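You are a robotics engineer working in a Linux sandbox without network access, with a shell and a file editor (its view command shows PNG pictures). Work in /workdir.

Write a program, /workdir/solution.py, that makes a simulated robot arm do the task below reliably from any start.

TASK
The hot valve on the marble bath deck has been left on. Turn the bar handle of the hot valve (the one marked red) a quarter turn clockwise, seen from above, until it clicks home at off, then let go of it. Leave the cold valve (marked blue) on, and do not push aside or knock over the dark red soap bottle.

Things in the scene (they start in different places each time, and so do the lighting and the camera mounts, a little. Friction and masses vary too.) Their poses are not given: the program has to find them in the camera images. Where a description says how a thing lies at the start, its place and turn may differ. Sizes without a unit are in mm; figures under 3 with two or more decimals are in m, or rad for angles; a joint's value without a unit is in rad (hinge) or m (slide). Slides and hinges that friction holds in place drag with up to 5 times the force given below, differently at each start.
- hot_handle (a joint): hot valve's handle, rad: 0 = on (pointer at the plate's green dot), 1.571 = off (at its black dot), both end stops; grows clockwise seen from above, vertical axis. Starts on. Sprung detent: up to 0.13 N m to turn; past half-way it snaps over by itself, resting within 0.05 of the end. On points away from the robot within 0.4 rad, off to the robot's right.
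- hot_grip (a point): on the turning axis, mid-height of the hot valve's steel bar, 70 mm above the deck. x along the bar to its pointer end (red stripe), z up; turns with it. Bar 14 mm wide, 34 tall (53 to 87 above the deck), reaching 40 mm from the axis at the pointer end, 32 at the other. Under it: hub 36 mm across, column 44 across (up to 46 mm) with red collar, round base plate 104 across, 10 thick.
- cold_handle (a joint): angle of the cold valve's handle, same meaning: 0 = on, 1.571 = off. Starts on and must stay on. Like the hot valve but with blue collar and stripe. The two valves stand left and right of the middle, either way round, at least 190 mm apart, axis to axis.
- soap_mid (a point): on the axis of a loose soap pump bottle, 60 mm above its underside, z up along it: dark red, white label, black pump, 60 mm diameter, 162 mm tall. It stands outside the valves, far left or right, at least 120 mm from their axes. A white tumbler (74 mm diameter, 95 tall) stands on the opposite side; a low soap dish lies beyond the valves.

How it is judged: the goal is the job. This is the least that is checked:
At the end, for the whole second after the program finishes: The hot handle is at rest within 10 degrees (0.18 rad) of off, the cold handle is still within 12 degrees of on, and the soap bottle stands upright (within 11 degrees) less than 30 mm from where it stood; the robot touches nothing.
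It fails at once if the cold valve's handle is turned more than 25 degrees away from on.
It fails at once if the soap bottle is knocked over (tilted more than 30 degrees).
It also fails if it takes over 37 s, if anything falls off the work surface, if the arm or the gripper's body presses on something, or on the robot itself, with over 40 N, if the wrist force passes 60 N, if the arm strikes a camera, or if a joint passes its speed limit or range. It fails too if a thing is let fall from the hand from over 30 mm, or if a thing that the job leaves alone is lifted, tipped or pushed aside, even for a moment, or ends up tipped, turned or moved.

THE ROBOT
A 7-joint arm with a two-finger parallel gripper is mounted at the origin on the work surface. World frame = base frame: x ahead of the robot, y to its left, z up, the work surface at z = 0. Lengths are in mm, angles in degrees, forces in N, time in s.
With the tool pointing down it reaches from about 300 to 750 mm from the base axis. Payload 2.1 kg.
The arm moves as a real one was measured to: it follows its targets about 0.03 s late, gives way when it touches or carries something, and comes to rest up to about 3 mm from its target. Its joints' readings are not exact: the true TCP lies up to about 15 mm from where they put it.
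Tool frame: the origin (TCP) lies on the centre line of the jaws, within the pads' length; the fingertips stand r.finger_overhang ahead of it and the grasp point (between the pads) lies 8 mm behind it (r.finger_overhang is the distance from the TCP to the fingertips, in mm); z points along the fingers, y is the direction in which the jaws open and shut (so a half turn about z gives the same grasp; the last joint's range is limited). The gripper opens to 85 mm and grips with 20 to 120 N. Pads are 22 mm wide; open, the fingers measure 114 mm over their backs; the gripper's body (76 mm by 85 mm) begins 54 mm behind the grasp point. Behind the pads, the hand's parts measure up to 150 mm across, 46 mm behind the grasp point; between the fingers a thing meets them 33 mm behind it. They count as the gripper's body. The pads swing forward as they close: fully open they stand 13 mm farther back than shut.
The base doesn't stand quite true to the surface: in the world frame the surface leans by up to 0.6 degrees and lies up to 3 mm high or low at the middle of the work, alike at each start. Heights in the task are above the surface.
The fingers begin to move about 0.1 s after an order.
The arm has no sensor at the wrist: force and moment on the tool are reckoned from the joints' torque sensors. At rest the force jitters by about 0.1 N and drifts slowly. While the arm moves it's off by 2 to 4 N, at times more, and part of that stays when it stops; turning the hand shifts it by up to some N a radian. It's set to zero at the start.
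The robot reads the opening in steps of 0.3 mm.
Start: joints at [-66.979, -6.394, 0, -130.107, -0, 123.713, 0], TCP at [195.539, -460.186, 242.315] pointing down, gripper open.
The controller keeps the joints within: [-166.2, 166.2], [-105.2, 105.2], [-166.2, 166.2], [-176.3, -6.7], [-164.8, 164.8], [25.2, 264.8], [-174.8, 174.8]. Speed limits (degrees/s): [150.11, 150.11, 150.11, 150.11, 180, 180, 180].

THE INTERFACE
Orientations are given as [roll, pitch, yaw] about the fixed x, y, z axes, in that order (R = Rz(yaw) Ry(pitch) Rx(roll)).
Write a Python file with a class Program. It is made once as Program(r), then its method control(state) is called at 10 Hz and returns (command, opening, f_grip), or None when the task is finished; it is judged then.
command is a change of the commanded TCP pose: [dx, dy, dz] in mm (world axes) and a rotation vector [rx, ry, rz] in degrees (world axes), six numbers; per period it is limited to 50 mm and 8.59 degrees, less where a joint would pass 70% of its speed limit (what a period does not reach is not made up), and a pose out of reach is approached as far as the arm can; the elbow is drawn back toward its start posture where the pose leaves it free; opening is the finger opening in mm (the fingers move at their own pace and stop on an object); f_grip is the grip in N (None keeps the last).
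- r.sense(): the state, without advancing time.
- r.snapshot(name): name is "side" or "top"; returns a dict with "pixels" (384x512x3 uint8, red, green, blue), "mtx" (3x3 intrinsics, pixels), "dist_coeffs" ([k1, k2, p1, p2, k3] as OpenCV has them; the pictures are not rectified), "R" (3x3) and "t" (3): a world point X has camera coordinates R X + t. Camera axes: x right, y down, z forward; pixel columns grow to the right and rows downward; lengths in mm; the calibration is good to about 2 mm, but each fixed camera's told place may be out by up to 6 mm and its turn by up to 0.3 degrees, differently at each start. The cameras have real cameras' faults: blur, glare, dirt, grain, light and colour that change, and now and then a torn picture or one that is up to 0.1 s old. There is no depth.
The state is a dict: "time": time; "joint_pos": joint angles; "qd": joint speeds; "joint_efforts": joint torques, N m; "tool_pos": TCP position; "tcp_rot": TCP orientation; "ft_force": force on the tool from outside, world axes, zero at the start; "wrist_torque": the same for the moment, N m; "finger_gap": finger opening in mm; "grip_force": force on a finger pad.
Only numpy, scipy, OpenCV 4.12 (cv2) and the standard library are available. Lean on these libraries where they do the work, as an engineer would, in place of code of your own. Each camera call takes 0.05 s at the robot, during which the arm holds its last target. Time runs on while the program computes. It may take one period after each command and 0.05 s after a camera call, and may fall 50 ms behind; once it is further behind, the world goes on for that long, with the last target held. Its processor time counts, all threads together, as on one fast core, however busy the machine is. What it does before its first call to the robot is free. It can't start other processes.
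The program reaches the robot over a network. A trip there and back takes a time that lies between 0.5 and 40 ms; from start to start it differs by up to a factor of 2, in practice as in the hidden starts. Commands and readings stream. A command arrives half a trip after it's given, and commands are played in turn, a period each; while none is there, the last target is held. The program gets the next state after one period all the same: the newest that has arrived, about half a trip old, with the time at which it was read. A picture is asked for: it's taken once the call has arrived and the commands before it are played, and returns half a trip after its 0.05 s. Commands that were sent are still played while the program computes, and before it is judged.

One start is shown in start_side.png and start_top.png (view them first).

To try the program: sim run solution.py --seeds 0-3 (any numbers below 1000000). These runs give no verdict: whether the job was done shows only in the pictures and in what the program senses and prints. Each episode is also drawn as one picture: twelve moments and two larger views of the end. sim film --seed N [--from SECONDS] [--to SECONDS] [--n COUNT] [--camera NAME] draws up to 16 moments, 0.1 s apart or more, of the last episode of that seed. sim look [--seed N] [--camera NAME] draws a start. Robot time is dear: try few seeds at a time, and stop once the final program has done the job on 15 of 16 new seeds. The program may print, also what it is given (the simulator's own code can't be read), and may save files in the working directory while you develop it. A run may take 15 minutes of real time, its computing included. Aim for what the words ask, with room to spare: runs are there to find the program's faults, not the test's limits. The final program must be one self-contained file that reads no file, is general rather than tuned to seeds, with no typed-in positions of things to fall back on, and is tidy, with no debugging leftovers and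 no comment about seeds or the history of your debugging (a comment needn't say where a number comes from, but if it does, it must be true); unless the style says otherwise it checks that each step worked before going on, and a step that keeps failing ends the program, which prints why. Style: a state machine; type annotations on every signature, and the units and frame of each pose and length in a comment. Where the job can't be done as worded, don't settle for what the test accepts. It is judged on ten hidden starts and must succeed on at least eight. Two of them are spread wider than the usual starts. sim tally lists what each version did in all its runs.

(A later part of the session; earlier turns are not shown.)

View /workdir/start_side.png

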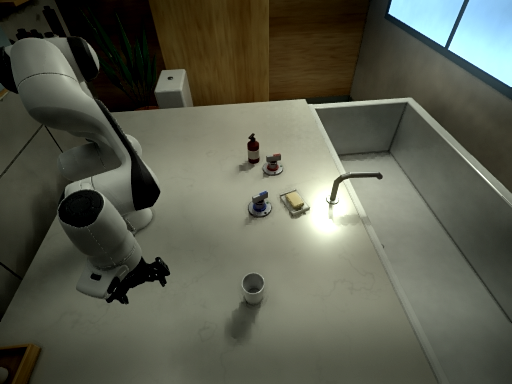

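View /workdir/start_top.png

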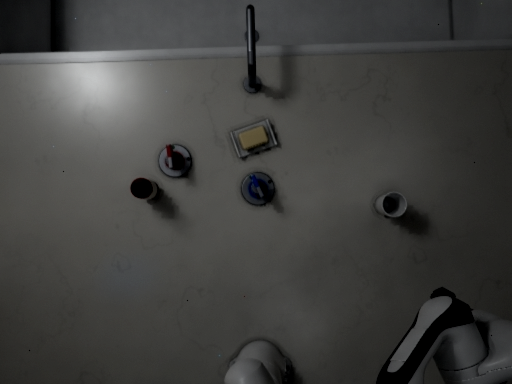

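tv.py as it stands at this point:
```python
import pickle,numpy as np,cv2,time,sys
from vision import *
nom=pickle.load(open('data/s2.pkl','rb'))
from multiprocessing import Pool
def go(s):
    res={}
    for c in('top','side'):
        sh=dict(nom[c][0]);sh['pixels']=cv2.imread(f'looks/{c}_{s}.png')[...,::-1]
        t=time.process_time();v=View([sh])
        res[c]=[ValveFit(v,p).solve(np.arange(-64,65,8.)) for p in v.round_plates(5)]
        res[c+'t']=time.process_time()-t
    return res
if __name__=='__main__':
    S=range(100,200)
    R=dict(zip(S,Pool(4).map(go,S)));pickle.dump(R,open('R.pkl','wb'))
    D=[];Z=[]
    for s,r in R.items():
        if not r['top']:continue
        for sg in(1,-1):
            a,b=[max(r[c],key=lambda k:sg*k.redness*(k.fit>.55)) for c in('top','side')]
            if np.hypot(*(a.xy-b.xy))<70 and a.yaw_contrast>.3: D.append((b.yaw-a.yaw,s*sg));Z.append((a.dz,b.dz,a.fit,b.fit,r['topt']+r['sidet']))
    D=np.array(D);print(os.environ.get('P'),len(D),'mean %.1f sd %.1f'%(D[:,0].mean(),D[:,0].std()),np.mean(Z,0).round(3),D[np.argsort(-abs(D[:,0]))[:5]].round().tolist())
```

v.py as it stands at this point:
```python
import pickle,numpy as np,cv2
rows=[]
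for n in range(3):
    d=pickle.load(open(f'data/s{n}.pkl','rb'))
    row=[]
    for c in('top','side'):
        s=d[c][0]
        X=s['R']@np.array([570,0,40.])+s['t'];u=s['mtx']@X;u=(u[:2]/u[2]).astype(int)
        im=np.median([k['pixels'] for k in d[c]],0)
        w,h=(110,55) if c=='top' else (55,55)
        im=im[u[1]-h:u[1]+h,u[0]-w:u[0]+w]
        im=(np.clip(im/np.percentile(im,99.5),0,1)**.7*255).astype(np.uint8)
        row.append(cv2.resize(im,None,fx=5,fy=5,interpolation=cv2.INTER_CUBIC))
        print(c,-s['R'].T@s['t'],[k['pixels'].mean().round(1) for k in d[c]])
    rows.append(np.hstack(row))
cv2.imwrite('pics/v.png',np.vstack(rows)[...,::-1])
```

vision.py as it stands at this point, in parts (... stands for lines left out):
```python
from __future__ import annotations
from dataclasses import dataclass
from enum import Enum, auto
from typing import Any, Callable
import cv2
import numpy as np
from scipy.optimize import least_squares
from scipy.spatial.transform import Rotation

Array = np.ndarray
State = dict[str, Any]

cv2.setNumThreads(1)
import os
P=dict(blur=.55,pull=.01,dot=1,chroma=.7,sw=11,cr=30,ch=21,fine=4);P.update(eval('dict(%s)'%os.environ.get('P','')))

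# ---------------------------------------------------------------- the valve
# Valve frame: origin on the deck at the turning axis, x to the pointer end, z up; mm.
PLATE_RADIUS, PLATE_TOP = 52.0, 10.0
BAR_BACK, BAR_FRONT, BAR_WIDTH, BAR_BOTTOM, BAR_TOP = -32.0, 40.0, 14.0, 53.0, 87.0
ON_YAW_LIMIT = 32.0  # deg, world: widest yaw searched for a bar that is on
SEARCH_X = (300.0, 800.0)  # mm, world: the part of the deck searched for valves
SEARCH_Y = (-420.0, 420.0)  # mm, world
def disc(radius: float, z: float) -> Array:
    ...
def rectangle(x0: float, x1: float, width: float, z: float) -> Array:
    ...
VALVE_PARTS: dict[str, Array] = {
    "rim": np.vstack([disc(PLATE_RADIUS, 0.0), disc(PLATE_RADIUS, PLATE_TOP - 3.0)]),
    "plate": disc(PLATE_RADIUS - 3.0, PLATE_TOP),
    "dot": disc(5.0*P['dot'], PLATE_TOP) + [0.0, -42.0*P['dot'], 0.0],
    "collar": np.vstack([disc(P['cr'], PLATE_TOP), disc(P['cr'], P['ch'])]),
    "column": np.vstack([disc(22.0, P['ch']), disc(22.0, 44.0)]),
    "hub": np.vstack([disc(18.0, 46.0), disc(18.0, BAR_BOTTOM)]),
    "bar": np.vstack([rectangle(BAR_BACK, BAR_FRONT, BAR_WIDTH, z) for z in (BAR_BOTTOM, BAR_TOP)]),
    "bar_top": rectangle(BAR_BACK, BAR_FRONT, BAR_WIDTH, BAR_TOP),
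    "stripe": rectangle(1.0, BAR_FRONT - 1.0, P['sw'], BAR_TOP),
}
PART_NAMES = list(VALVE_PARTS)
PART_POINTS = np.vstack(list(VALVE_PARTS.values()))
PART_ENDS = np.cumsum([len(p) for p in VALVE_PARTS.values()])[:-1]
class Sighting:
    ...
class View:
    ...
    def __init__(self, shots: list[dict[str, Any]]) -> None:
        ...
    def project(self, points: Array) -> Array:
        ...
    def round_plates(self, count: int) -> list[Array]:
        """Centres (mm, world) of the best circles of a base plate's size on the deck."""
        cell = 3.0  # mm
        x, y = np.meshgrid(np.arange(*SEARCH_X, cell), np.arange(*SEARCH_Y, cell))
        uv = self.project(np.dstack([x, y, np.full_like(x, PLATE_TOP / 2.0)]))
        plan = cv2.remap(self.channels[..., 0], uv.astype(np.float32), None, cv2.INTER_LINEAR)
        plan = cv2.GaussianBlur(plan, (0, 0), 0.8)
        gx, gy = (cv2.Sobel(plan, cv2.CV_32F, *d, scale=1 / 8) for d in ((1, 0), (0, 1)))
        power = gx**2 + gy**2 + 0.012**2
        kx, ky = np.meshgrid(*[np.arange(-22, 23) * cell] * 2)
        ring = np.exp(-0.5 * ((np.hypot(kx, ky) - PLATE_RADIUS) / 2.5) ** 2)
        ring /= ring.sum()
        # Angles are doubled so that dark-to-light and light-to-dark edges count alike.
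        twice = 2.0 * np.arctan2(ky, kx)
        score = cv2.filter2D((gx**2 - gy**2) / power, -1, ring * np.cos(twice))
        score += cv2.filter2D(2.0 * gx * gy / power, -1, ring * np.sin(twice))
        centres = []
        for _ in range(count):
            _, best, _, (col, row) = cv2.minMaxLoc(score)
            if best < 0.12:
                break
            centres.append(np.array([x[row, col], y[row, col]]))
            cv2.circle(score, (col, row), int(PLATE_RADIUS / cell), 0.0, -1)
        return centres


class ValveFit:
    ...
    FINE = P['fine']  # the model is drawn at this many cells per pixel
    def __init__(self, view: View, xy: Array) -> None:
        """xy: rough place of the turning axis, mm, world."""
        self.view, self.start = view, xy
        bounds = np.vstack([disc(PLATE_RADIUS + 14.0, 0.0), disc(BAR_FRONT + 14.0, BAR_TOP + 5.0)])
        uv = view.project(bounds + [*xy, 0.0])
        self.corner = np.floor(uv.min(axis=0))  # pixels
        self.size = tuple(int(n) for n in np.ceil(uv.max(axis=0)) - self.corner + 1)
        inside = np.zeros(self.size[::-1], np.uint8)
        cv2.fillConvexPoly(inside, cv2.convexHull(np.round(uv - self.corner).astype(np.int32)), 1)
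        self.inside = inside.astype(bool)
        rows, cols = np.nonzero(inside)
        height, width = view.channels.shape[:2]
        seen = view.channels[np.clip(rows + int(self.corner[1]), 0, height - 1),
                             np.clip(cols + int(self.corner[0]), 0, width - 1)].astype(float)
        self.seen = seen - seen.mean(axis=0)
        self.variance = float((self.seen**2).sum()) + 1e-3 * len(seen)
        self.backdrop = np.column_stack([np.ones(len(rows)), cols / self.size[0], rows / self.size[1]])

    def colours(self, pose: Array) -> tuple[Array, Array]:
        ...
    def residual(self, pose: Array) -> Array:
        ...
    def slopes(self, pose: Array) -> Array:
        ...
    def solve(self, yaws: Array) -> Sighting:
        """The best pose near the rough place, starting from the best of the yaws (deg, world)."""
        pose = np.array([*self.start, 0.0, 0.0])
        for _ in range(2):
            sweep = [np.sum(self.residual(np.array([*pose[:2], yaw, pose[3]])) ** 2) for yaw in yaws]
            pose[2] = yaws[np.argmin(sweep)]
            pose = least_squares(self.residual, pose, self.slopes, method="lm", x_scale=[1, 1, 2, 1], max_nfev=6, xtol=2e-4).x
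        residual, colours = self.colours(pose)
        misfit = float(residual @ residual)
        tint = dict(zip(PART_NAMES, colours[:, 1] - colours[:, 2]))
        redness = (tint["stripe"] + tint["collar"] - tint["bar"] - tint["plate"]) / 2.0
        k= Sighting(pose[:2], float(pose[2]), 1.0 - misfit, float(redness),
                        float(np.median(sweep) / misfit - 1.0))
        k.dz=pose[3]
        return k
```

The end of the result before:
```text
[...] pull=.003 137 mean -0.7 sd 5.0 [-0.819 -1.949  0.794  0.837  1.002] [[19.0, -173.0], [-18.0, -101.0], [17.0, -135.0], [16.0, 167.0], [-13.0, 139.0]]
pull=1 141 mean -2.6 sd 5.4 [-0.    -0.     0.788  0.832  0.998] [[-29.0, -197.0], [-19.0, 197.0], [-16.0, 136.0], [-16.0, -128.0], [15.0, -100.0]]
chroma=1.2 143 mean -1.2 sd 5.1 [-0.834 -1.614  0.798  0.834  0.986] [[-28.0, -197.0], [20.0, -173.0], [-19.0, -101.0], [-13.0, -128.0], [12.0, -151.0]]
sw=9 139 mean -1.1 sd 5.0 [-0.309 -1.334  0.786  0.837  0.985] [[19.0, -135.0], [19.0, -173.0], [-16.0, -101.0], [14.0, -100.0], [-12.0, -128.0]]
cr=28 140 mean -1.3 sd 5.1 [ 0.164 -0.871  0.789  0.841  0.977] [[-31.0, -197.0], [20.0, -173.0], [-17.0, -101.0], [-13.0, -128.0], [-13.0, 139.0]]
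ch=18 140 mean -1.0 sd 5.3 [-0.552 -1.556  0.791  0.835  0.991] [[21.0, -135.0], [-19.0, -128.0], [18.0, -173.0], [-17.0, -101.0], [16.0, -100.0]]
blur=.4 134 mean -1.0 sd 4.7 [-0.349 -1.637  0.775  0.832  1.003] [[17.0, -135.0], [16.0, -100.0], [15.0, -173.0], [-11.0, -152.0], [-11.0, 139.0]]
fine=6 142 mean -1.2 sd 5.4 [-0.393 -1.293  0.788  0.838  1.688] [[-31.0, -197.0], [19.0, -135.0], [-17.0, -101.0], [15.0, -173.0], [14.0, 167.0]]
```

```bash
cd /workdir; export OMP_NUM_THREADS=1 OPENBLAS_NUM_THREADS=1; for p in cr=28,sw=10,chroma=1,pull=.005,blur=.45 cr=27,sw=10,chroma=1,pull=.005,blur=.45,ch=19  cr=28,sw=10,chroma=1,pull=.005,blur=.45,fine=3 cr=28,sw=10,chroma=1,pull=.005,blur=.45; do P=$p python3 tv.py; done; cat > an.py <<'E'
import pickle,numpy as np
from vision import *
R=pickle.load(open('R.pkl','rb'))
D=[]
for s,r in R.items():
    line=[]
    for c in('top','side'):
        L=sorted(r[c],key=lambda k:-k.redness)
        line.append(' | '.join('%3.0f %4.0f y%3.0f f%.2f r%5.2f c%.2f z%3.0f'%(*k.xy,k.yaw,k.fit,k.redness,k.yaw_contrast,k.dz) for k in L[:2]))
    print(s,'  ##  '.join(line[::-1]))
E
python3 an.py
```

```text
cr=28,sw=10,chroma=1,pull=.005,blur=.45 141 mean -0.7 sd 4.4 [ 0.432 -1.19   0.779  0.837  0.998] [[19.0, -173.0], [-17.0, -101.0], [-12.0, -128.0], [-11.0, -161.0], [-11.0, -152.0]]
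cr=27,sw=10,chroma=1,pull=.005,blur=.45,ch=19 140 mean -0.8 sd 4.5 [ 1.14  -0.959  0.767  0.833  0.999] [[20.0, -173.0], [-18.0, -101.0], [-14.0, -128.0], [-10.0, -161.0], [-9.0, -152.0]]
cr=28,sw=10,chroma=1,pull=.005,blur=.45,fine=3 139 mean -0.4 sd 4.3 [ 0.564 -1.466  0.779  0.832  0.761] [[16.0, -135.0], [15.0, -173.0], [-13.0, -128.0], [10.0, -151.0], [-10.0, -101.0]]
cr=28,sw=10,chroma=1,pull=.005,blur=.45 141 mean -0.7 sd 4.4 [ 0.432 -1.19   0.779  0.837  0.994] [[19.0, -173.0], [-17.0, -101.0], [-12.0, -128.0], [-11.0, -161.0], [-11.0, -152.0]]
100 446   77 y-26 f0.88 r 0.41 c0.76 z  1 | 739   11 y  8 f0.45 r 0.03 c0.04 z  1  ##  452  115 y-24 f0.77 r 0.52 c0.59 z  0 | 524 -361 y 25 f0.40 r 0.01 c0.02 z  5
101 463   20 y 28 f0.61 r 0.90 c0.28 z  1 | 711   14 y-23 f0.67 r 0.05 c0.10 z -4  ##  500   -3 y 31 f0.79 r 0.34 c1.10 z -6 | 421 -347 y 17 f0.73 r 0.03 c0.18 z  3
102 505  142 y -8 f0.88 r 0.54 c0.51 z -0 | 471 -261 y-34 f0.67 r 0.08 c0.07 z -1  ##  473  165 y -7 f0.78 r 0.42 c0.87 z  0 | 458  316 y 40 f0.67 r 0.01 c0.20 z  0
103 457 -302 y-23 f0.79 r 0.64 c0.86 z  7 | 683   16 y-20 f0.59 r 0.08 c0.07 z  5  ##  472 -273 y-21 f0.86 r 0.66 c1.88 z  5 | 696   37 y 72 f0.51 r 0.06 c0.15 z 22
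104 517   96 y -8 f0.87 r 0.61 c0.44 z -1 | 693   24 y-64 f0.61 r 0.03 c0.13 z  0  ##  536  147 y 49 f0.53 r 0.10 c0.03 z -0 | 558  331 y 24 f0.65 r 0.03 c0.03 z  3
105 509  217 y 11 f0.84 r 0.41 c0.36 z -5 | 460  354 y 16 f0.54 r 0.06 c0.05 z  6  ##  501  219 y  8 f0.81 r 0.44 c1.36 z  5 | 436 -378 y  8 f0.73 r 0.13 c0.14 z  8
106 529  -36 y  9 f0.75 r 0.19 c0.47 z-12 | 676   71 y -3 f0.56 r 0.06 c0.15 z 11  ##  550  193 y-40 f0.32 r 0.09 c0.07 z  2 | 361  287 y-24 f0.46 r 0.05 c0.03 z  7
107 529   36 y-30 f0.81 r 0.31 c0.44 z  4 | 723  -84 y-23 f0.65 r 0.17 c0.10 z  8  ##  534   73 y-23 f0.81 r 0.56 c1.64 z -5 | 558  376 y-62 f0.86 r 0.29 c0.91 z  1
108 561   89 y -3 f0.91 r 0.53 c1.28 z -3 | 682   37 y-24 f0.64 r 0.15 c0.27 z 24  ##  548   98 y -2 f0.77 r 0.62 c1.11 z -3 | 487  358 y-24 f0.70 r 0.12 c0.12 z  2
109 582  -96 y-10 f0.91 r 0.89 c1.08 z -2 | 590  386 y 49 f0.49 r 0.29 c0.08 z  7  ##  576  -76 y-10 f0.76 r 0.45 c1.07 z -1 | 635   12 y-67 f0.55 r-0.01 c0.03 z  4
110 408 -196 y -4 f0.89 r 1.01 c1.42 z  0 | 481  406 y 25 f0.54 r 0.13 c0.18 z 19  ##  399 -228 y -3 f0.80 r 0.49 c0.82 z  8 | 493  395 y-75 f0.81 r 0.40 c0.87 z -4
111 563   34 y  6 f0.89 r 0.84 c0.67 z  0 | 507 -352 y-19 f0.55 r 0.05 c0.10 z  0  ##  407 -351 y-58 f0.50 r 0.03 c0.04 z  6 | 506 -376 y 65 f0.39 r 0.03 c0.04 z -1
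112 453  199 y-19 f0.75 r 0.46 c0.27 z  2 | 474 -354 y  9 f0.59 r 0.10 c0.22 z  2  ##  487  188 y 57 f0.67 r 0.00 c0.02 z  2 | 491 -156 y-64 f0.66 r 0.00 c0.01 z  3
113 527  113 y -7 f0.89 r 0.29 c0.71 z  2 | 756 -137 y-44 f0.57 r 0.19 c0.10 z  5  ##  531  129 y  1 f0.88 r 0.51 c1.96 z  2 | 761 -143 y 71 f0.60 r 0.01 c0.16 z  5
114 492 -227 y -8 f0.87 r 0.22 c0.90 z  4 | 730  201 y  0 f0.56 r 0.05 c0.04 z -1  ##  
115 382 -166 y -4 f0.90 r 0.68 c0.98 z -5 | 429 -319 y 51 f0.60 r 0.04 c0.14 z 10  ##  409 -163 y -5 f0.72 r 0.76 c0.53 z  4 | 474 -385 y  2 f0.69 r 0.07 c0.10 z -4
116 458  280 y 42 f0.87 r 0.51 c1.32 z -6 | 689   32 y-45 f0.54 r 0.05 c0.18 z  2  ##  441  302 y 49 f0.68 r 0.11 c0.31 z  3 | 697   63 y-64 f0.54 r 0.05 c0.12 z  1
117 625   -4 y -6 f0.82 r 0.75 c0.51 z -2 | 542  383 y 47 f0.57 r 0.23 c0.27 z 15  ##  517 -126 y-24 f0.27 r 0.03 c0.01 z -4 | 622 -145 y -7 f0.67 r 0.00 c0.01 z  7
118 553 -272 y-23 f0.75 r 0.67 c0.38 z  6 | 644  233 y-43 f0.67 r-0.01 c0.10 z -1  ##  579 -278 y-18 f0.82 r 0.49 c1.05 z -3 | 760   65 y-69 f0.45 r 0.03 c0.06 z -1
119 496   66 y-16 f0.90 r 0.54 c0.84 z -1 | 570 -327 y-59 f0.81 r 0.13 c1.09 z 21  ##  484   84 y-13 f0.78 r 0.57 c0.99 z  5 | 562 -373 y 18 f0.76 r 0.05 c0.22 z  3
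120 539  193 y  9 f0.89 r 0.78 c0.82 z  0 | 436 -324 y-47 f0.78 r 0.11 c0.96 z 18  ##  530  183 y  8 f0.81 r 0.71 c1.40 z -3 | 424 -367 y 10 f0.69 r 0.05 c0.13 z 11
121 477  124 y-25 f0.86 r 0.62 c0.51 z  2 | 715    9 y-43 f0.66 r 0.04 c0.16 z -0  ##  
122 524   74 y-33 f0.86 r 0.64 c0.64 z -1 | 433 -277 y 58 f0.62 r 0.07 c0.08 z -6  ##  737   -0 y-72 f0.62 r 0.29 c0.24 z -5 | 584  318 y 56 f0.55 r 0.15 c0.04 z -4
123 558 -170 y -5 f0.89 r 0.24 c1.19 z -1 | 699    5 y-21 f0.55 r 0.06 c0.09 z  7  ##  561 -169 y -7 f0.79 r 0.66 c1.01 z -4 | 446 -303 y 32 f0.61 r 0.04 c0.08 z  1
124 579 -126 y 24 f0.91 r 0.72 c1.65 z -4 | 464 -256 y-44 f0.73 r 0.25 c0.22 z  4  ##  601 -130 y 27 f0.81 r 0.40 c1.15 z -4 | 734 -109 y -3 f0.48 r-0.00 c0.07 z  4
125 564  239 y -8 f0.70 r 0.41 c0.41 z -0 | 718   71 y-17 f0.57 r 0.11 c0.27 z 23  ##  562  224 y -3 f0.77 r 0.36 c0.82 z  6 | 488  315 y 14 f0.48 r-0.00 c0.12 z -5
126 561  236 y  8 f0.89 r 0.49 c0.58 z -3 | 692   14 y-15 f0.70 r 0.00 c0.11 z -4  ##  569  249 y 10 f0.83 r 0.47 c1.20 z  3 | 472  376 y 18 f0.67 r 0.11 c0.27 z-10
127 517  160 y 16 f0.86 r 0.60 c0.45 z -4 | 701  -56 y-24 f0.63 r 0.06 c0.02 z  3  ##  781   83 y 40 f0.43 r 0.09 c0.12 z 10 | 793 -115 y-64 f0.44 r 0.03 c0.03 z  7
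128 400 -142 y-23 f0.89 r 0.72 c0.87 z  0 | 729   15 y-16 f0.58 r 0.08 c0.06 z 14  ##  422 -146 y-18 f0.76 r 0.56 c0.62 z 13 | 511 -371 y 55 f0.75 r 0.07 c0.46 z  4
129 522 -182 y 10 f0.86 r 0.19 c0.43 z  2 | 670   11 y-17 f0.57 r 0.16 c0.11 z  9  ##  680  113 y 77 f0.44 r 0.03 c0.03 z  7 | 303 -167 y-49 f0.21 r 0.02 c0.04 z  7
130 483 -168 y -2 f0.79 r 0.24 c0.62 z  3 | 407 -240 y 10 f0.71 r 0.08 c0.19 z  8  ##  464 -130 y -4 f0.78 r 0.48 c1.23 z -1 | 388 -267 y-12 f0.64 r 0.05 c0.17 z  3
131 431  164 y -4 f0.83 r 0.90 c0.47 z -1 | 705  -51 y-24 f0.57 r 0.09 c0.07 z 12  ##  458  169 y  0 f0.83 r 0.67 c1.22 z  3 | 565  381 y 66 f0.60 r-0.02 c0.35 z  2
132 678  -45 y 22 f0.71 r 0.47 c0.45 z  3 | 499  346 y 63 f0.63 r 0.33 c0.17 z 26  ##  637  -55 y 19 f0.81 r 0.54 c1.31 z -0 | 551 -365 y 18 f0.73 r 0.07 c0.26 z  8
133 420  -96 y 25 f0.81 r 0.16 c0.52 z  7 | 487  186 y 38 f0.56 r 0.01 c0.11 z  4  ##  484  354 y 64 f0.20 r 0.05 c0.01 z -3 | 392  377 y  6 f0.25 r-0.02 c0.07 z  3
134 581 -207 y-13 f0.87 r 0.93 c1.37 z  0 | 721  -37 y-28 f0.61 r 0.13 c0.08 z 17  ##  566 -191 y-13 f0.74 r 0.47 c0.68 z  4 | 709  -30 y-71 f0.39 r 0.06 c0.04 z -5
135 466   83 y 38 f0.79 r 0.56 c0.73 z -7 | 558 -346 y-61 f0.75 r 0.10 c0.85 z 21  ##  465  115 y 33 f0.80 r 0.47 c1.07 z  6 | 509  311 y-36 f0.55 r 0.00 c0.08 z -5
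136 484  174 y  0 f0.89 r 0.55 c0.58 z -5 | 526 -271 y 25 f0.39 r-0.00 c0.03 z  6  ##  492  176 y -2 f0.79 r 0.51 c0.95 z -2 | 729   24 y-72 f0.55 r 0.05 c0.18 z -1
137 684   23 y-27 f0.84 r 0.48 c0.38 z  0 | 781  176 y-68 f0.77 r 0.04 c0.23 z -2  ##  687   12 y-26 f0.78 r 0.31 c1.11 z -5 | 757  145 y-66 f0.58 r 0.04 c0.11 z -0
138 490   83 y -2 f0.83 r 0.40 c0.46 z -5 | 453 -258 y 49 f0.59 r 0.04 c0.21 z  6  ##  466  102 y  0 f0.80 r 0.51 c0.90 z -1 | 726   73 y-64 f0.46 r 0.00 c0.04 z  6
139 554   95 y-32 f0.90 r 0.53 c0.49 z  2 | 694  -13 y -8 f0.63 r 0.08 c0.07 z 18  ##  549  112 y-22 f0.84 r 0.51 c0.82 z -0 | 683  -24 y 66 f0.56 r 0.05 c0.11 z  2
140 665  238 y 16 f0.90 r 0.47 c0.62 z -6 | 408 -394 y  9 f0.44 r 0.02 c0.08 z -9  ##  650  291 y  8 f0.83 r 0.49 c1.07 z -0 | 545  388 y-21 f0.51 r 0.10 c0.15 z  0
141 623 -176 y-14 f0.83 r 0.56 c0.77 z  0 | 724   99 y -9 f0.66 r 0.07 c0.14 z 17  ##  614 -185 y-11 f0.77 r 0.57 c1.10 z -4 | 540 -360 y-65 f0.79 r 0.13 c0.64 z -4
142 636  -54 y 29 f0.75 r 0.56 c0.64 z -6 | 540  255 y-57 f0.71 r 0.01 c0.22 z -4  ##  661  -16 y 29 f0.68 r 0.20 c0.15 z -6 | 678  -63 y-56 f0.60 r-0.00 c0.05 z -1
143 533  158 y -3 f0.87 r 0.55 c0.46 z -1 | 717   -6 y-15 f0.68 r 0.01 c0.16 z -4  ##  553  152 y-54 f0.48 r 0.02 c0.09 z  5 | 534 -334 y-32 f0.66 r 0.01 c0.12 z -5
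144 589 -249 y-14 f0.84 r 0.78 c0.97 z -1 | 436  290 y-32 f0.47 r 0.02 c0.23 z 17  ##  684   34 y 62 f0.39 r 0.13 c0.17 z 18 | 437  317 y 42 f0.55 r 0.04 c0.01 z -2
145 411  115 y-17 f0.88 r 0.35 c0.63 z -1 | 676   34 y-55 f0.51 r 0.05 c0.03 z  2  ##  391  130 y-14 f0.72 r 0.74 c0.82 z 13 | 660   23 y 64 f0.45 r 0.05 c0.08 z -3
146 645  118 y-42 f0.80 r 0.39 c0.49 z  4 | 301  422 y  0 f0.63 r-0.01 c0.05 z -7  ##  660  127 y-37 f0.80 r 0.35 c1.16 z  3 | 733  -49 y 72 f0.42 r 0.04 c0.18 z  5
147 497 -222 y-21 f0.88 r 0.73 c1.15 z  2 | 698  -25 y-24 f0.69 r 0.08 c0.05 z 10  ##  481 -242 y-17 f0.81 r 0.36 c1.10 z  7 | 347 -317 y-53 f0.63 r 0.03 c0.47 z 30
148 388 -168 y-11 f0.86 r 0.92 c1.02 z -1 | 452 -309 y-26 f0.63 r 0.14 c0.14 z  8  ##  513 -174 y 32 f0.33 r 0.04 c0.01 z  1 | 528 -109 y 43 f0.21 r 0.03 c0.02 z  0
149 490  104 y -7 f0.90 r 0.62 c0.62 z -1 | 508 -355 y -8 f0.72 r 0.14 c0.15 z -4  ##  713   27 y -8 f0.44 r 0.18 c0.04 z -6 | 702  -25 y -1 f0.40 r 0.07 c0.06 z  2
150 545   56 y -5 f0.84 r 0.64 c0.44 z  1 | 523 -349 y-52 f0.69 r 0.14 c0.31 z 11  ##  548   81 y -2 f0.80 r 0.11 c1.14 z -4 | 713   64 y-56 f0.54 r-0.02 c0.13 z 24
151 432  -47 y 25 f0.82 r 0.19 c0.61 z  1 | 706  -44 y  5 f0.47 r 0.03 c0.10 z -1  ##  417  -57 y 26 f0.68 r 0.27 c0.28 z  2 | 468 -361 y 34 f0.66 r 0.05 c0.27 z 15
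152 536  -56 y-15 f0.80 r 0.70 c0.46 z -5 | 564 -315 y 29 f0.64 r 0.07 c0.24 z 18  ##  543  -44 y-13 f0.79 r 0.46 c1.46 z-10 | 701  -30 y-74 f0.63 r 0.05 c0.17 z  2
153 534   66 y -8 f0.86 r 0.50 c0.71 z -2 | 585 -327 y-73 f0.64 r 0.06 c0.36 z 10  ##  549   90 y-13 f0.68 r 0.64 c0.94 z -9 | 579 -342 y 62 f0.64 r 0.00 c0.15 z  1
154 546  247 y-30 f0.86 r 0.51 c0.54 z  1 | 710   70 y-20 f0.72 r 0.07 c0.14 z 10  ##  558  257 y-28 f0.82 r 0.63 c1.29 z -0 | 459  381 y 68 f0.71 r 0.01 c0.15 z -5
155 450  127 y-16 f0.87 r 0.67 c0.57 z -3 | 737  -65 y-24 f0.57 r 0.01 c0.05 z  3  ##  698  -54 y 67 f0.56 r 0.07 c0.12 z  6 | 392  152 y-11 f0.43 r 0.06 c0.02 z  2
156 471 -185 y-25 f0.92 r 0.79 c1.78 z  2 | 684 -108 y-65 f0.68 r 0.09 c0.13 z 10  ##  459 -203 y-21 f0.76 r 0.37 c0.88 z  3 | 681  -87 y 48 f0.41 r 0.05 c0.01 z  0
157 529  -23 y  6 f0.69 r 0.51 c0.45 z -4 | 562 -315 y -9 f0.64 r 0.02 c0.08 z  0  ##  551 -316 y 22 f0.47 r 0.03 c0.10 z -2 | 527   22 y -5 f0.57 r 0.03 c0.01 z  3
158 437  -70 y 20 f0.76 r 0.21 c0.58 z-13 | 735   31 y-16 f0.59 r 0.04 c0.16 z -5  ##  438  -66 y 32 f0.59 r 0.03 c0.11 z -1 | 424 -354 y-32 f0.71 r 0.02 c0.11 z -6
159 694 -200 y-17 f0.86 r 0.73 c0.93 z -5 | 704    4 y-40 f0.63 r 0.06 c0.05 z -0  ##  670 -203 y-15 f0.68 r 0.47 c0.63 z -3 | 673  -17 y 69 f0.60 r 0.01 c0.10 z  7
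160 509 -224 y -8 f0.83 r 0.74 c0.71 z -3 | 485 -322 y 62 f0.40 r 0.11 c0.09 z 14  ##  516 -199 y-16 f0.75 r 0.56 c0.77 z  6 | 715  -35 y-74 f0.44 r 0.06 c0.06 z -1
161 623 -243 y  0 f0.85 r 0.65 c0.94 z -2 | 491 -339 y 66 f0.60 r 0.04 c0.12 z  4  ##  596 -224 y -7 f0.79 r 0.65 c0.90 z -5 | 463 -354 y  7 f0.60 r 0.10 c0.04 z -3
162 410 -156 y 22 f0.86 r 0.36 c0.88 z  1 | 721  -52 y-30 f0.52 r 0.01 c0.10 z  0  ##  410 -157 y 24 f0.72 r 0.54 c0.34 z-12 | 725  -52 y 67 f0.38 r 0.05 c0.07 z  1
163 622  177 y 12 f0.82 r 0.31 c0.48 z -1 | 447 -282 y 39 f0.62 r 0.05 c0.10 z 10  ##  631  177 y 16 f0.73 r 0.39 c0.81 z -2 | 716  -21 y 74 f0.40 r 0.06 c0.06 z -2
164 428   63 y-49 f0.88 r 0.65 c0.79 z  0 | 523  354 y-23 f0.50 r 0.01 c0.10 z 11  ##  452   60 y-47 f0.69 r 0.56 c0.65 z -2 | 500  316 y-66 f0.57 r-0.00 c0.15 z 12
165 485    7 y -2 f0.85 r 0.27 c0.48 z -5 | 702  -23 y-15 f0.63 r 0.05 c0.08 z  1  ##  507   48 y -3 f0.77 r 0.33 c0.82 z -3 | 530 -326 y 39 f0.77 r 0.05 c0.43 z 11
166 476  -50 y 12 f0.78 r 0.69 c0.47 z -1 | 685   52 y-32 f0.66 r 0.02 c0.07 z -6  ##  782  -37 y-60 f0.46 r 0.22 c0.04 z  4 | 793  -75 y-48 f0.34 r 0.02 c0.06 z 13
167 554  238 y-30 f0.65 r 0.64 c0.17 z  1 | 457 -271 y-35 f0.53 r 0.01 c0.07 z  6  ##  522  213 y-24 f0.80 r 0.49 c1.17 z  3 | 488  382 y-31 f0.60 r 0.05 c0.24 z 20
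168 611  107 y 15 f0.88 r 0.44 c0.91 z -4 | 563  379 y-36 f0.52 r 0.01 c0.14 z 19  ##  584  132 y 12 f0.82 r 0.46 c1.86 z  5 | 487  407 y-52 f0.66 r 0.09 c0.27 z 21
169 580  226 y 11 f0.84 r 0.39 c1.24 z -3 | 728  -80 y-58 f0.60 r 0.04 c0.09 z -6  ##  444 -400 y-15 f0.31 r 0.06 c0.04 z -4 | 324 -338 y -3 f0.36 r 0.03 c0.05 z  7
170 567  -57 y 25 f0.84 r 0.62 c0.76 z -4 | 435 -303 y 83 f0.73 r 0.07 c0.71 z  2  ##  506  116 y 46 f0.61 r 0.19 c0.01 z -0 | 420 -362 y 64 f0.60 r 0.00 c0.08 z -7
171 423  136 y  3 f0.87 r 0.45 c0.83 z  0 | 436 -327 y-33 f0.79 r 0.21 c0.53 z 12  ##  433  167 y  4 f0.69 r 0.45 c0.75 z  2 | 737   91 y-67 f0.49 r 0.13 c0.11 z -3
172 398 -136 y-24 f0.81 r 0.70 c0.46 z -0 | 406 -265 y-33 f0.61 r 0.14 c0.38 z  4  ##  401 -167 y-24 f0.77 r 0.41 c0.55 z  5 | 421 -350 y 36 f0.73 r 0.02 c0.28 z 10
173 507  -71 y 18 f0.84 r 1.01 c1.11 z  0 | 682    0 y-23 f0.66 r 0.10 c0.06 z  5  ##  512  -61 y 16 f0.77 r 0.48 c0.89 z  7 | 436 -365 y 69 f0.73 r 0.18 c0.43 z -5
174 580 -162 y-15 f0.80 r 0.49 c0.64 z  0 | 776  -21 y-46 f0.38 r 0.02 c0.01 z  6  ##  564 -185 y-11 f0.75 r 0.83 c0.80 z  5 | 537  184 y -6 f0.52 r 0.00 c0.08 z -1
175 465 -204 y-47 f0.86 r 0.32 c0.96 z  6 | 439  414 y 47 f0.62 r 0.00 c0.28 z  6  ##  504 -215 y-48 f0.79 r 0.52 c0.96 z -4 | 584 -344 y 12 f0.62 r 0.17 c0.20 z -7
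176 584  202 y 50 f0.87 r 0.67 c1.30 z -7 | 450 -239 y-55 f0.65 r 0.22 c0.38 z 10  ##  606  235 y 47 f0.75 r 0.60 c0.99 z -9 | 446 -289 y 67 f0.68 r 0.05 c0.23 z-13
177 647 -199 y  8 f0.78 r 0.71 c0.63 z -6 | 704  -18 y  3 f0.47 r 0.01 c0.11 z  4  ##  650 -195 y  3 f0.76 r 0.85 c1.12 z  0 | 507  303 y-66 f0.52 r 0.04 c0.08 z 12
178 580  -78 y 31 f0.85 r 0.34 c0.82 z -5 | 537  112 y-19 f0.75 r 0.07 c0.22 z 26  ##  695 -393 y 15 f0.51 r 0.11 c0.04 z  9 | 689 -342 y -8 f0.42 r-0.01 c0.11 z  9
179 554   90 y-47 f0.93 r 0.60 c1.19 z -1 | 461 -260 y -5 f0.73 r 0.13 c0.39 z -6  ##  536  120 y-43 f0.85 r 0.48 c1.24 z  4 | 446 -293 y 51 f0.70 r 0.18 c0.49 z -9
180 463  -94 y-15 f0.71 r 0.60 c0.35 z  2 | 699  -85 y -8 f0.54 r 0.01 c0.05 z -2  ##  432  -80 y-13 f0.80 r 0.19 c0.96 z  2 | 449  403 y-16 f0.74 r 0.17 c0.77 z  3
181 561  214 y 12 f0.87 r 0.88 c0.48 z -2 | 537 -250 y-24 f0.73 r 0.17 c0.12 z 11  ##  582  220 y  8 f0.71 r 0.54 c0.58 z -4 | 721  -63 y 62 f0.33 r 0.01 c0.01 z 11
182 662 -121 y-10 f0.77 r 0.52 c0.71 z -2 | 715   22 y-52 f0.58 r-0.00 c0.08 z  2  ##  632 -119 y -7 f0.78 r 0.20 c1.09 z  7 | 686   54 y 69 f0.52 r 0.06 c0.13 z  3
183 534 -143 y-11 f0.84 r 0.35 c0.65 z -1 | 482  285 y 62 f0.73 r-0.00 c0.47 z 13  ##  536 -113 y-15 f0.76 r 0.49 c0.69 z -5 | 554 -315 y 26 f0.59 r 0.04 c0.08 z  3
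184 571   63 y-17 f0.86 r 0.82 c0.75 z -3 | 402 -299 y 80 f0.65 r 0.06 c0.50 z 14  ##  564   64 y-10 f0.71 r 0.25 c0.19 z  3 | 726   68 y-64 f0.46 r 0.18 c0.10 z  1
185 543  135 y-12 f0.87 r 0.71 c0.43 z -1 | 475 -298 y-62 f0.58 r 0.08 c0.12 z  8  ##  543  157 y -8 f0.84 r 0.63 c1.51 z  2 | 701   61 y-58 f0.54 r-0.01 c0.16 z 25
186 625  104 y 18 f0.87 r 1.01 c0.71 z -3 | 488 -345 y-55 f0.73 r 0.28 c0.58 z 12  ##  627  105 y 17 f0.81 r 0.51 c1.07 z-10 | 764   36 y 74 f0.46 r 0.05 c0.09 z -1
187 433  133 y-24 f0.88 r 0.83 c0.66 z  1 | 535 -357 y-64 f0.61 r 0.04 c0.03 z 12  ##  428  124 y-15 f0.68 r 0.56 c0.40 z  7 | 718   20 y-72 f0.56 r 0.04 c0.13 z  6
188 642 -222 y  3 f0.86 r 0.83 c1.01 z -4 | 692  -77 y-32 f0.60 r 0.03 c0.04 z -1  ##  344 -172 y-17 f0.38 r 0.08 c0.02 z  1 | 309 -114 y-62 f0.36 r-0.04 c0.03 z -0
189 581  -31 y-17 f0.89 r 0.55 c0.94 z -1 | 515  355 y 15 f0.40 r 0.05 c0.07 z 17  ##  614    1 y-15 f0.75 r 0.67 c1.12 z -3 | 739  102 y-64 f0.44 r 0.06 c0.07 z  1
190 710   27 y-19 f0.65 r 0.19 c0.04 z 10 | 570  141 y -6 f0.69 r 0.17 c0.17 z  4  ##  531 -286 y 69 f0.32 r 0.05 c0.08 z  6 | 698  394 y 14 f0.40 r 0.05 c0.03 z  8
191 516 -220 y-22 f0.74 r 0.77 c0.62 z  2 | 546  -66 y  6 f0.65 r 0.09 c0.08 z 19  ##  512 -241 y-69 f0.60 r 0.07 c0.05 z  2 | 636 -345 y 54 f0.52 r 0.05 c0.09 z 10
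192 540  159 y-18 f0.89 r 0.69 c0.37 z -1 | 456 -289 y-56 f0.59 r 0.03 c0.10 z -4  ##  514  142 y-19 f0.82 r 0.67 c1.02 z  4 | 405 -352 y 70 f0.70 r 0.09 c0.11 z -1
193 429  -93 y  6 f0.90 r 0.56 c0.62 z -4 | 585  380 y 46 f0.61 r 0.05 c0.25 z 23  ##  421  -94 y  4 f0.84 r 0.31 c0.97 z -4 | 505 -283 y-66 f0.58 r-0.01 c0.08 z 13
194 486  307 y 31 f0.81 r 0.49 c0.41 z -0 | 521 -262 y-63 f0.67 r 0.08 c0.33 z  2  ##  476  272 y 28 f0.81 r 0.43 c1.14 z 11 | 540 -361 y -0 f0.74 r 0.02 c0.28 z  3
195 424   -5 y-11 f0.73 r 0.28 c0.50 z  2 | 718   54 y-16 f0.57 r 0.08 c0.08 z 14  ##  567  303 y -8 f0.49 r 0.01 c0.08 z  8 | 717   50 y 11 f0.46 r-0.01 c0.09 z  4
196 565 -279 y -9 f0.78 r 0.48 c0.65 z -1 | 473 -353 y 15 f0.53 r 0.02 c0.10 z 11  ##  551 -242 y -7 f0.81 r 0.86 c1.38 z -3 | 712   -7 y-73 f0.41 r 0.06 c0.10 z -0
197 711  190 y -8 f0.86 r 0.46 c0.43 z -6 | 748   36 y-25 f0.54 r 0.04 c0.03 z  7  ##  695  186 y -7 f0.83 r 0.53 c1.10 z  7 | 466 -362 y-39 f0.68 r 0.08 c0.29 z-19
198 523  185 y -8 f0.75 r 0.58 c0.20 z  1 | 702   18 y-31 f0.58 r 0.03 c0.11 z  2  ##  524  223 y-12 f0.77 r 0.47 c0.87 z  6 | 563 -358 y 39 f0.73 r 0.05 c0.38 z 11
199 511  286 y -9 f0.90 r 0.67 c0.46 z -1 | 610 -258 y-60 f0.52 r 0.09 c0.07 z -3  ##  515  254 y -8 f0.83 r 0.79 c1.15 z  3 | 594 -371 y 49 f0.71 r 0.15 c0.12 z  9
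```

```bash
cd /workdir; python3 - <<'E'
import cv2,numpy as np
T=[]
for s in (133,190,129,171,191,114,178,104,172,143):
    row=[]
    for c in('side',):
        im=cv2.imread(f'looks/{c}_{s}.png')[135:285,200:320].astype(float)
        im=(np.clip(im/np.percentile(im,97),0,1)**.6*255).astype(np.uint8)
        im=cv2.resize(im,None,fx=3.3,fy=3.3,interpolation=cv2.INTER_CUBIC);cv2.putText(im,str(s),(2,14),0,.5,(255,0,255),1)
        T.append(im)
cv2.imwrite('pics/v.png',np.vstack([np.hstack(T[:5]),np.hstack(T[5:])]))
print(cv2.imread('looks/side_133.png')[150:172,244:252,::-1].reshape(22,-1))
E
```

View /workdir/pics/v.png

```text
[[ 58  54  30  60  55  31  60  55  31  60  54  31  55  50  27  33  26   3
   28  21   0  31  23   0]
 [ 60  54  31  58  53  28  57  51  27  60  55  31  57  51  28  37  31   7
   27  20   0  30  20   0]
 [ 62  57  33  58  55  30  60  57  31  58  54  31  53  48  26  41  36  11
   27  19   0  26  14   0]
 [ 57  51  28  61  57  33  57  54  28  57  53  30  55  51  28  40  34  10
   30  23   0  31  21   0]
 [ 61  55  33  60  55  33  55  53  28  57  54  30  55  51  28  37  31   9
   24  17   0  28  21   0]
 [ 57  53  31  62  60  37  53  50  26  57  54  28  55  50  27  45  38  16
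   27  19   0  23  14   0]
 [ 65  62  41  61  60  37  57  55  30  55  53  27  55  51  28  50  43  20
   27  19   0  24  14   0]
 [ 60  58  37  58  57  34  60  58  34  57  54  30  58  55  33  51  45  23
   28  19   0  23  13   0]
 [ 62  60  38  60  58  37  60  58  36  57  55  33  60  57  36  57  51  30
   33  26   4  27  17   0]
 [ 62  60  38  64  62  41  62  61  38  64  62  40  61  57  37  58  53  33
   43  33  13  34  20   0]
 [ 62  60  40  62  60  38  61  60  37  64  61  40  62  57  37  57  47  27
   57  41  21  45  27   6]
 [ 65  62  43  62  60  38  58  55  34  65  62  43  58  51  31  48  33  13
   40  19   0  40  17   0]
 [ 62  61  41  67  65  45  95  94  74 115 113  95 108  99  82  41  27   9
   31  13   0  30  13   0]
 [116 116  96 137 137 116 135 135 115 104 101  82  71  65  47  33  24   6
   33  20   2  31  20   0]
 [125 125 105  84  84  62  41  40  17  31  27   6  26  20   0  26  19   0
   26  19   0  27  19   0]
 [ 34  33  11  26  24   0  26  21   0  28  23   0  31  27   3  26  20   0
   27  20   0  27  20   0]
 [ 27  24   0  31  28   4  28  24   0  30  24   0  30  24   0  30  24   0
   28  23   0  33  27   0]
 [ 34  30   4  34  28   4  27  21   0  31  24   0  33  27   0  27  21   0
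   28  21   0  24  17   0]
 [ 28  21   0  27  19   0  28  20   0  31  23   0  27  20   0  23  16   0
   17  11   0  13   6   0]
 [ 28  23   0  28  21   0  27  21   0  47  41  16  37  30   4  19  13   0
   16  10   0  17  11   0]
 [ 48  44  23  20  16   0  28  24   0  44  41  16  40  36  10  30  24   0
   33  27   2  44  38  11]
 [ 70  67  43  58  54  28  67  64  37  68  65  40  36  33   7  67  62  38
   81  77  51  58  53  26]]
```

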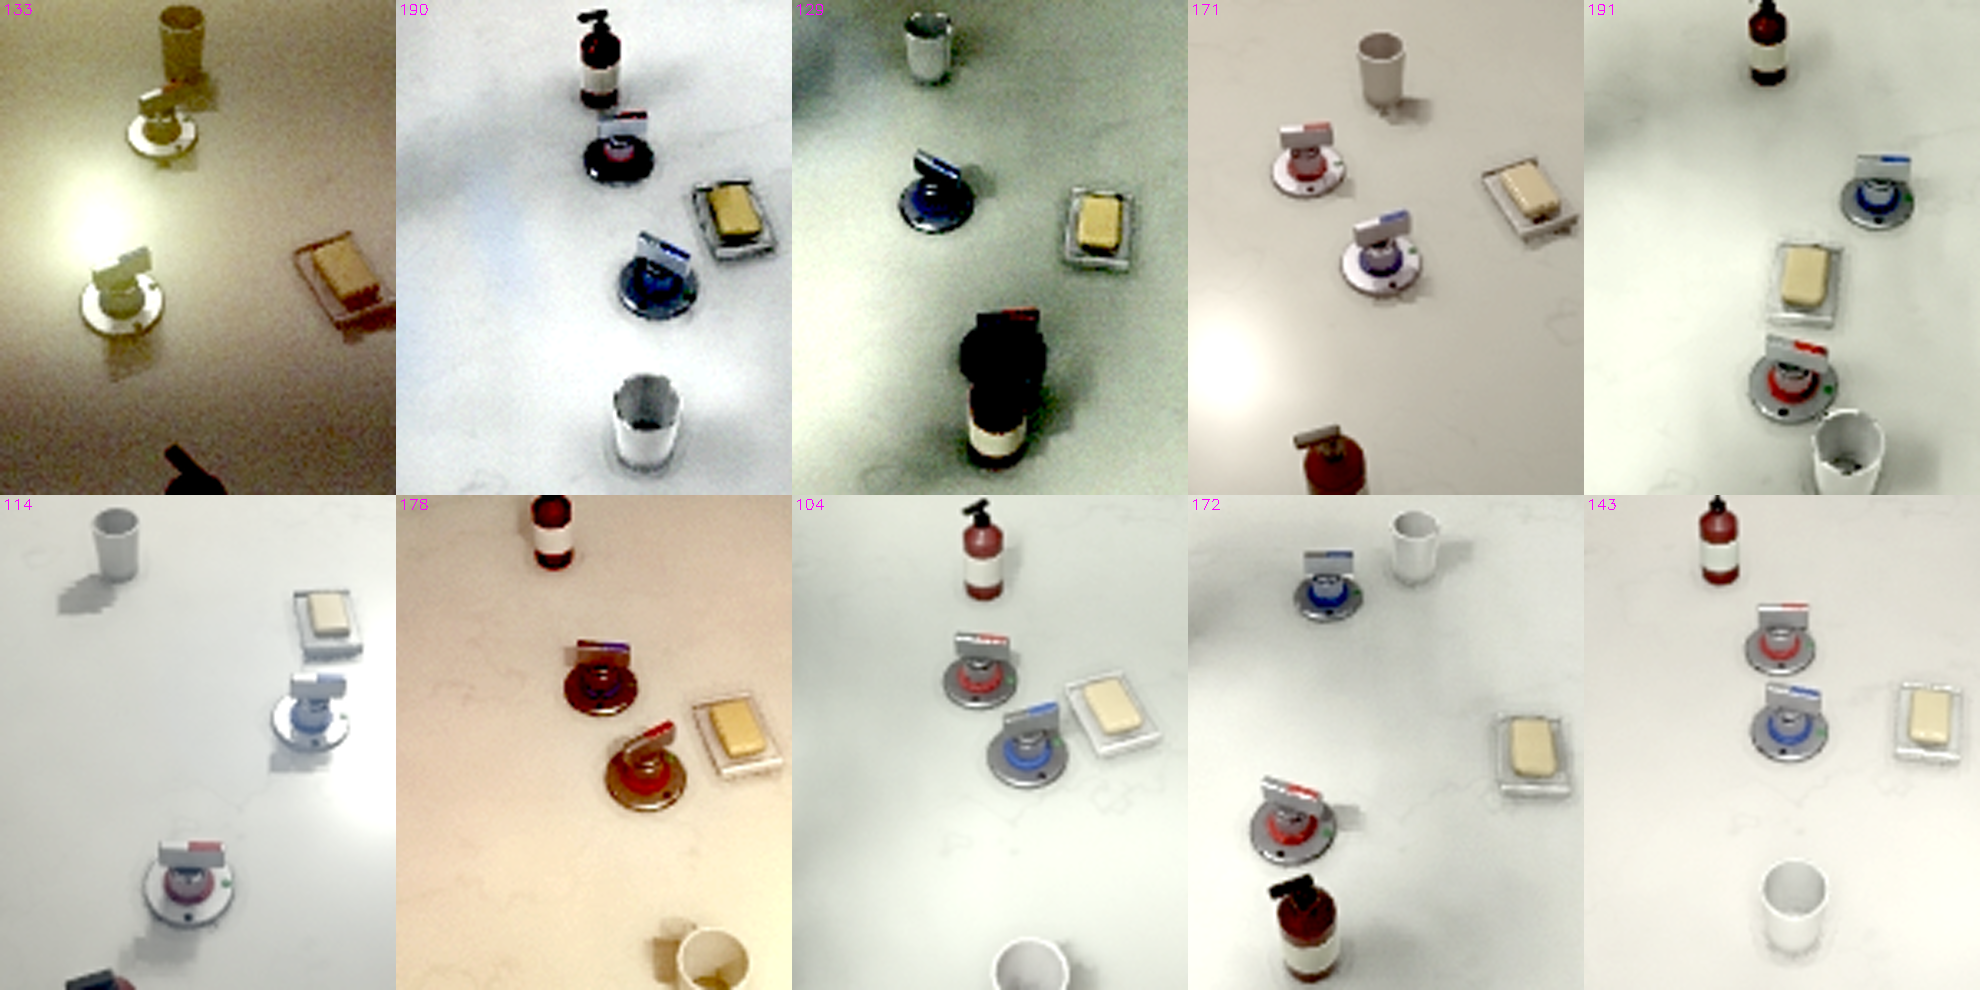

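```bash
cd /workdir; export OMP_NUM_THREADS=1 OPENBLAS_NUM_THREADS=1; python3 - <<'E'
s=open('vision.py').read()
s=s.replace("P=dict(blur=.55,pull=.01,dot=1,chroma=.7,sw=11,cr=30,ch=21,fine=4)","P=dict(blur=.45,pull=.012,dot=1,chroma=1,sw=10,cr=28,ch=21,fine=3)")
a=s.index("        pose = np.array([*self.start, 0.0, 0.0])");b=s.index("        residual, colours = self.colours(pose)")
s=s[:a]+'''        def misfit(pose): return float(np.sum(self.residual(pose) ** 2))
        nudges = np.arange(-15.0, 16.0, 5.0)
        pose = np.array([*self.start, np.median(yaws), 0.0])
        pose = min((pose + [dx, dy, 0.0, 0.0] for dx in nudges for dy in nudges), key=misfit)
        for _ in range(2):
            sweep = [misfit(np.array([*pose[:2], yaw, pose[3]])) for yaw in yaws]
            pose[2] = yaws[np.argmin(sweep)]
            pose = least_squares(self.residual, pose, self.slopes, method="lm", x_scale=[1, 1, 2, 1], max_nfev=6, xtol=2e-4).x
'''+s[b:]
s=s.replace('- tint["plate"]','- tint["column"]')
s=s.replace("centres.append(np.array([x[row, col], y[row, col]]))","centres.append(np.array([x[row, col], y[row, col],best]))")
s=s.replace("self.view, self.start = view, xy","self.ring=xy[2];xy=xy[:2];self.view, self.start = view, xy").replace("k.dz=pose[3]","k.dz=pose[3];k.ring=self.ring;k.tint=tint")
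open('vision.py','w').write(s)
E
python3 tv.py; cat > an.py <<'E'
import pickle,numpy as np
from vision import *
R=pickle.load(open('R.pkl','rb'))
ev=lambda k:k.redness*np.clip((k.fit-.5)/.25,0,1)
for s,r in R.items():
    line=[];bad=False
    for c in('side','top'):
        L=sorted(r[c],key=lambda k:-ev(k))
        L=L[:1]+[k for k in L[1:] if np.hypot(*(k.xy-L[0].xy))>30]
        if len(L)>1 and (ev(L[0])<.25 or ev(L[1])>.35*ev(L[0])) and (c=='side' or ev(L[0])>.1):bad=True
        line.append(' | '.join('%3.0f %4.0f y%3.0f f%.2f r%5.2f c%.2f z%3.0f o%.2f'%(*k.xy,k.yaw,k.fit,k.redness,k.yaw_contrast,k.dz,k.ring) for k in L[:2]))
    if bad:print(s,'  ##  '.join(line))
E
python3 an.py
```

```text
None 136 mean -1.6 sd 5.5 [ 0.127 -0.761  0.778  0.835  0.93 ] [[-36.0, 146.0], [19.0, -173.0], [-15.0, 136.0], [14.0, 124.0], [-12.0, 197.0]]
106 530  -36 y -7 f0.79 r 0.23 c0.63 z  1 o0.57 | 449  311 y 48 f0.58 r 0.01 c0.11 z  5 o0.35  ##  467  273 y 56 f0.48 r 0.03 c0.02 z  0 o0.42 | 547  197 y  0 f0.27 r-0.17 c0.03 z  0 o0.41
107 529   36 y-32 f0.81 r 0.20 c0.48 z  4 o0.84 | 411 -332 y 24 f0.69 r-0.01 c0.17 z  0 o0.41  ##  533   73 y-23 f0.81 r 0.34 c1.67 z -1 o0.69 | 445 -352 y 15 f0.75 r-0.01 c0.37 z  2 o0.39
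110 408 -196 y -6 f0.89 r 0.90 c1.45 z  0 o0.82 | 522 -245 y 16 f0.58 r 0.02 c0.12 z  2 o0.46  ##  399 -229 y -0 f0.79 r 0.28 c0.73 z  2 o0.66 | 494  397 y-70 f0.83 r 0.12 c0.67 z  3 o0.33
113 527  114 y -7 f0.88 r 0.07 c0.67 z  1 o0.92 | 620  328 y-50 f0.78 r 0.04 c0.11 z  2 o0.42  ##  532  129 y  1 f0.88 r 0.34 c1.98 z  1 o0.78 | 573  335 y-31 f0.76 r 0.01 c0.46 z  2 o0.39
114 492 -226 y -7 f0.87 r 0.22 c0.88 z  2 o0.53 | 734  213 y-11 f0.58 r 0.01 c0.05 z  3 o0.45  ##  
123 558 -170 y -7 f0.89 r 0.24 c1.19 z -0 o0.56 | 542  323 y 63 f0.71 r 0.00 c0.12 z  3 o0.29  ##  561 -169 y -7 f0.79 r 0.48 c1.02 z -2 o0.78 | 446 -302 y 32 f0.60 r 0.02 c0.07 z  0 o0.42
125 564  239 y -5 f0.69 r 0.32 c0.40 z -0 o0.56 | 561 -340 y-56 f0.78 r-0.01 c0.64 z  4 o0.35  ##  562  224 y -3 f0.77 r 0.28 c0.79 z  4 o0.79 | 730   43 y  0 f0.49 r-0.11 c0.06 z  0 o0.46
129 522 -183 y  0 f0.86 r 0.13 c0.59 z -1 o0.55 | 504 -282 y-54 f0.50 r-0.06 c0.08 z  0 o0.48  ##  323 -171 y-71 f0.27 r 0.04 c0.11 z  3 o0.29 | 665   97 y-15 f0.46 r 0.04 c0.04 z  0 o0.22
130 483 -168 y -1 f0.79 r 0.12 c0.60 z  2 o0.55 | 411 -254 y-71 f0.81 r 0.00 c0.22 z  4 o0.29  ##  464 -130 y -3 f0.79 r 0.38 c1.26 z  1 o0.64 | 394 -273 y 48 f0.82 r 0.11 c0.43 z  0 o0.33
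132 678  -45 y 22 f0.71 r 0.07 c0.45 z  2 o0.54 | 584 -315 y -8 f0.52 r 0.08 c0.05 z  2 o0.35  ##  637  -54 y 19 f0.81 r 0.39 c1.34 z -1 o0.68 | 453  407 y-64 f0.72 r-0.00 c0.05 z  0 o0.25
133 488  202 y 24 f0.72 r 0.11 c0.25 z  2 o0.52 | 552 -306 y-32 f0.50 r 0.00 c0.03 z  0 o0.24  ##  404  381 y  8 f0.27 r-0.04 c0.06 z  1 o0.16 | 485  369 y 15 f0.25 r-0.01 c0.06 z  2 o0.14
137 684   23 y-31 f0.84 r 0.43 c0.33 z  1 o0.76 | 486 -366 y 24 f0.59 r-0.00 c0.23 z  0 o0.45  ##  687   12 y-25 f0.78 r 0.20 c0.91 z -2 o0.75 | 755  152 y-69 f0.62 r-0.02 c0.13 z  0 o0.40
140 664  238 y 16 f0.89 r 0.40 c0.54 z -4 o0.81 | 421 -403 y 15 f0.47 r 0.02 c0.13 z  4 o0.30  ##  650  291 y  8 f0.83 r 0.23 c1.07 z -1 o0.64 | 712  -18 y-64 f0.67 r 0.05 c0.11 z  0 o0.40
142 636  -54 y 25 f0.75 r 0.36 c0.56 z -4 o0.62 | 504 -329 y 75 f0.65 r 0.10 c0.18 z  0 o0.26  ##  661  -16 y 29 f0.68 r 0.19 c0.14 z -2 o0.63 | 552  295 y-66 f0.64 r 0.01 c0.10 z  1 o0.59
147 498 -221 y-20 f0.88 r 0.66 c1.12 z  1 o0.71 | 377 -294 y-24 f0.66 r 0.01 c0.11 z -3 o0.53  ##  481 -242 y-17 f0.80 r 0.15 c1.08 z  2 o0.73 | 355 -332 y-64 f0.65 r 0.01 c0.19 z  2 o0.40
150 545   55 y -4 f0.84 r 0.51 c0.45 z  1 o0.93 | 528 -346 y-66 f0.70 r 0.07 c0.17 z  7 o0.40  ##  548   81 y -2 f0.81 r 0.12 c1.21 z -0 o0.51 | 524  382 y-25 f0.75 r 0.04 c0.22 z  2 o0.37
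151 431  -47 y 26 f0.82 r 0.23 c0.60 z  1 o0.55 | 480 -312 y-34 f0.78 r 0.00 c0.32 z  2 o0.36  ##  417  -57 y 24 f0.68 r 0.10 c0.25 z  0 o0.75 | 471 -368 y 39 f0.66 r 0.05 c0.24 z  2 o0.49
158 437  -70 y  6 f0.79 r 0.20 c0.57 z  0 o0.58 | 419 -322 y  0 f0.75 r 0.02 c0.11 z -0 o0.37  ##  433  -56 y  8 f0.78 r 0.23 c0.78 z -1 o0.67 | 531  378 y 65 f0.68 r 0.06 c0.12 z  1 o0.31
159 694 -201 y-19 f0.86 r 0.60 c0.92 z -4 o0.78 | 415  342 y-17 f0.77 r-0.00 c0.07 z -0 o0.42  ##  671 -203 y-16 f0.68 r 0.31 c0.58 z -2 o0.64 | 494 -370 y-64 f0.68 r 0.04 c0.09 z  0 o0.46
163 622  178 y 11 f0.81 r 0.25 c0.44 z -1 o0.45 | 672  -66 y -2 f0.55 r 0.03 c0.06 z  1 o0.35  ##  631  177 y 16 f0.73 r 0.18 c0.76 z -0 o0.74 | 722  -21 y-24 f0.40 r-0.06 c0.05 z  0 o0.48
165 485    7 y -8 f0.84 r 0.25 c0.45 z -3 o0.60 | 606  261 y-64 f0.52 r-0.00 c0.04 z  0 o0.27  ##  506   48 y -1 f0.77 r 0.10 c0.81 z  0 o0.68 | 603  378 y 62 f0.66 r 0.05 c0.10 z  1 o0.35
180 463  -93 y-15 f0.71 r 0.49 c0.33 z  1 o0.76 | 578 -332 y -8 f0.60 r 0.02 c0.17 z  0 o0.42  ##  432  -80 y-14 f0.80 r 0.18 c0.97 z -1 o0.63 | 572 -361 y 24 f0.60 r 0.01 c0.08 z  1 o0.47
182 662 -120 y-12 f0.77 r 0.31 c0.70 z -1 o0.69 | 577 -279 y 16 f0.62 r-0.00 c0.08 z  3 o0.38  ##  632 -119 y -8 f0.77 r 0.20 c1.03 z  2 o0.69 | 555 -338 y 48 f0.72 r 0.03 c0.09 z  0 o0.46
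183 533 -143 y -9 f0.83 r 0.18 c0.64 z  1 o0.60 | 646   61 y 11 f0.48 r-0.04 c0.23 z  1 o0.44  ##  536 -113 y-14 f0.76 r 0.38 c0.69 z -3 o0.87 | 684   81 y  0 f0.43 r-0.12 c0.09 z  1 o0.52
184 571   63 y-19 f0.86 r 0.74 c0.75 z -2 o0.69 | 736   59 y-54 f0.63 r-0.01 c0.09 z  0 o0.43  ##  564   64 y -8 f0.71 r 0.20 c0.19 z  0 o0.76 | 343 -390 y  1 f0.52 r 0.03 c0.03 z  2 o0.25
190 596  -84 y-38 f0.83 r 0.14 c0.46 z -1 o0.82 | 570  141 y -6 f0.68 r 0.09 c0.18 z  3 o0.89  ##  542 -287 y 64 f0.31 r 0.01 c0.06 z -1 o0.44 | 441 -361 y 22 f0.28 r-0.01 c0.02 z  1 o0.37
193 429  -93 y  4 f0.89 r 0.46 c0.64 z -4 o0.82 | 539 -287 y 47 f0.63 r-0.00 c0.07 z -2 o0.39  ##  421  -94 y  5 f0.84 r 0.22 c0.94 z -1 o0.69 | 522 -355 y 16 f0.64 r 0.02 c0.05 z  3 o0.37
195 423   -5 y -9 f0.73 r 0.12 c0.51 z  2 o0.60 | 707   47 y -7 f0.59 r-0.04 c0.13 z  1 o0.35  ##  567  303 y  0 f0.48 r-0.01 c0.06 z  1 o0.42 | 691  -10 y-25 f0.47 r-0.00 c0.10 z  0 o0.29
```

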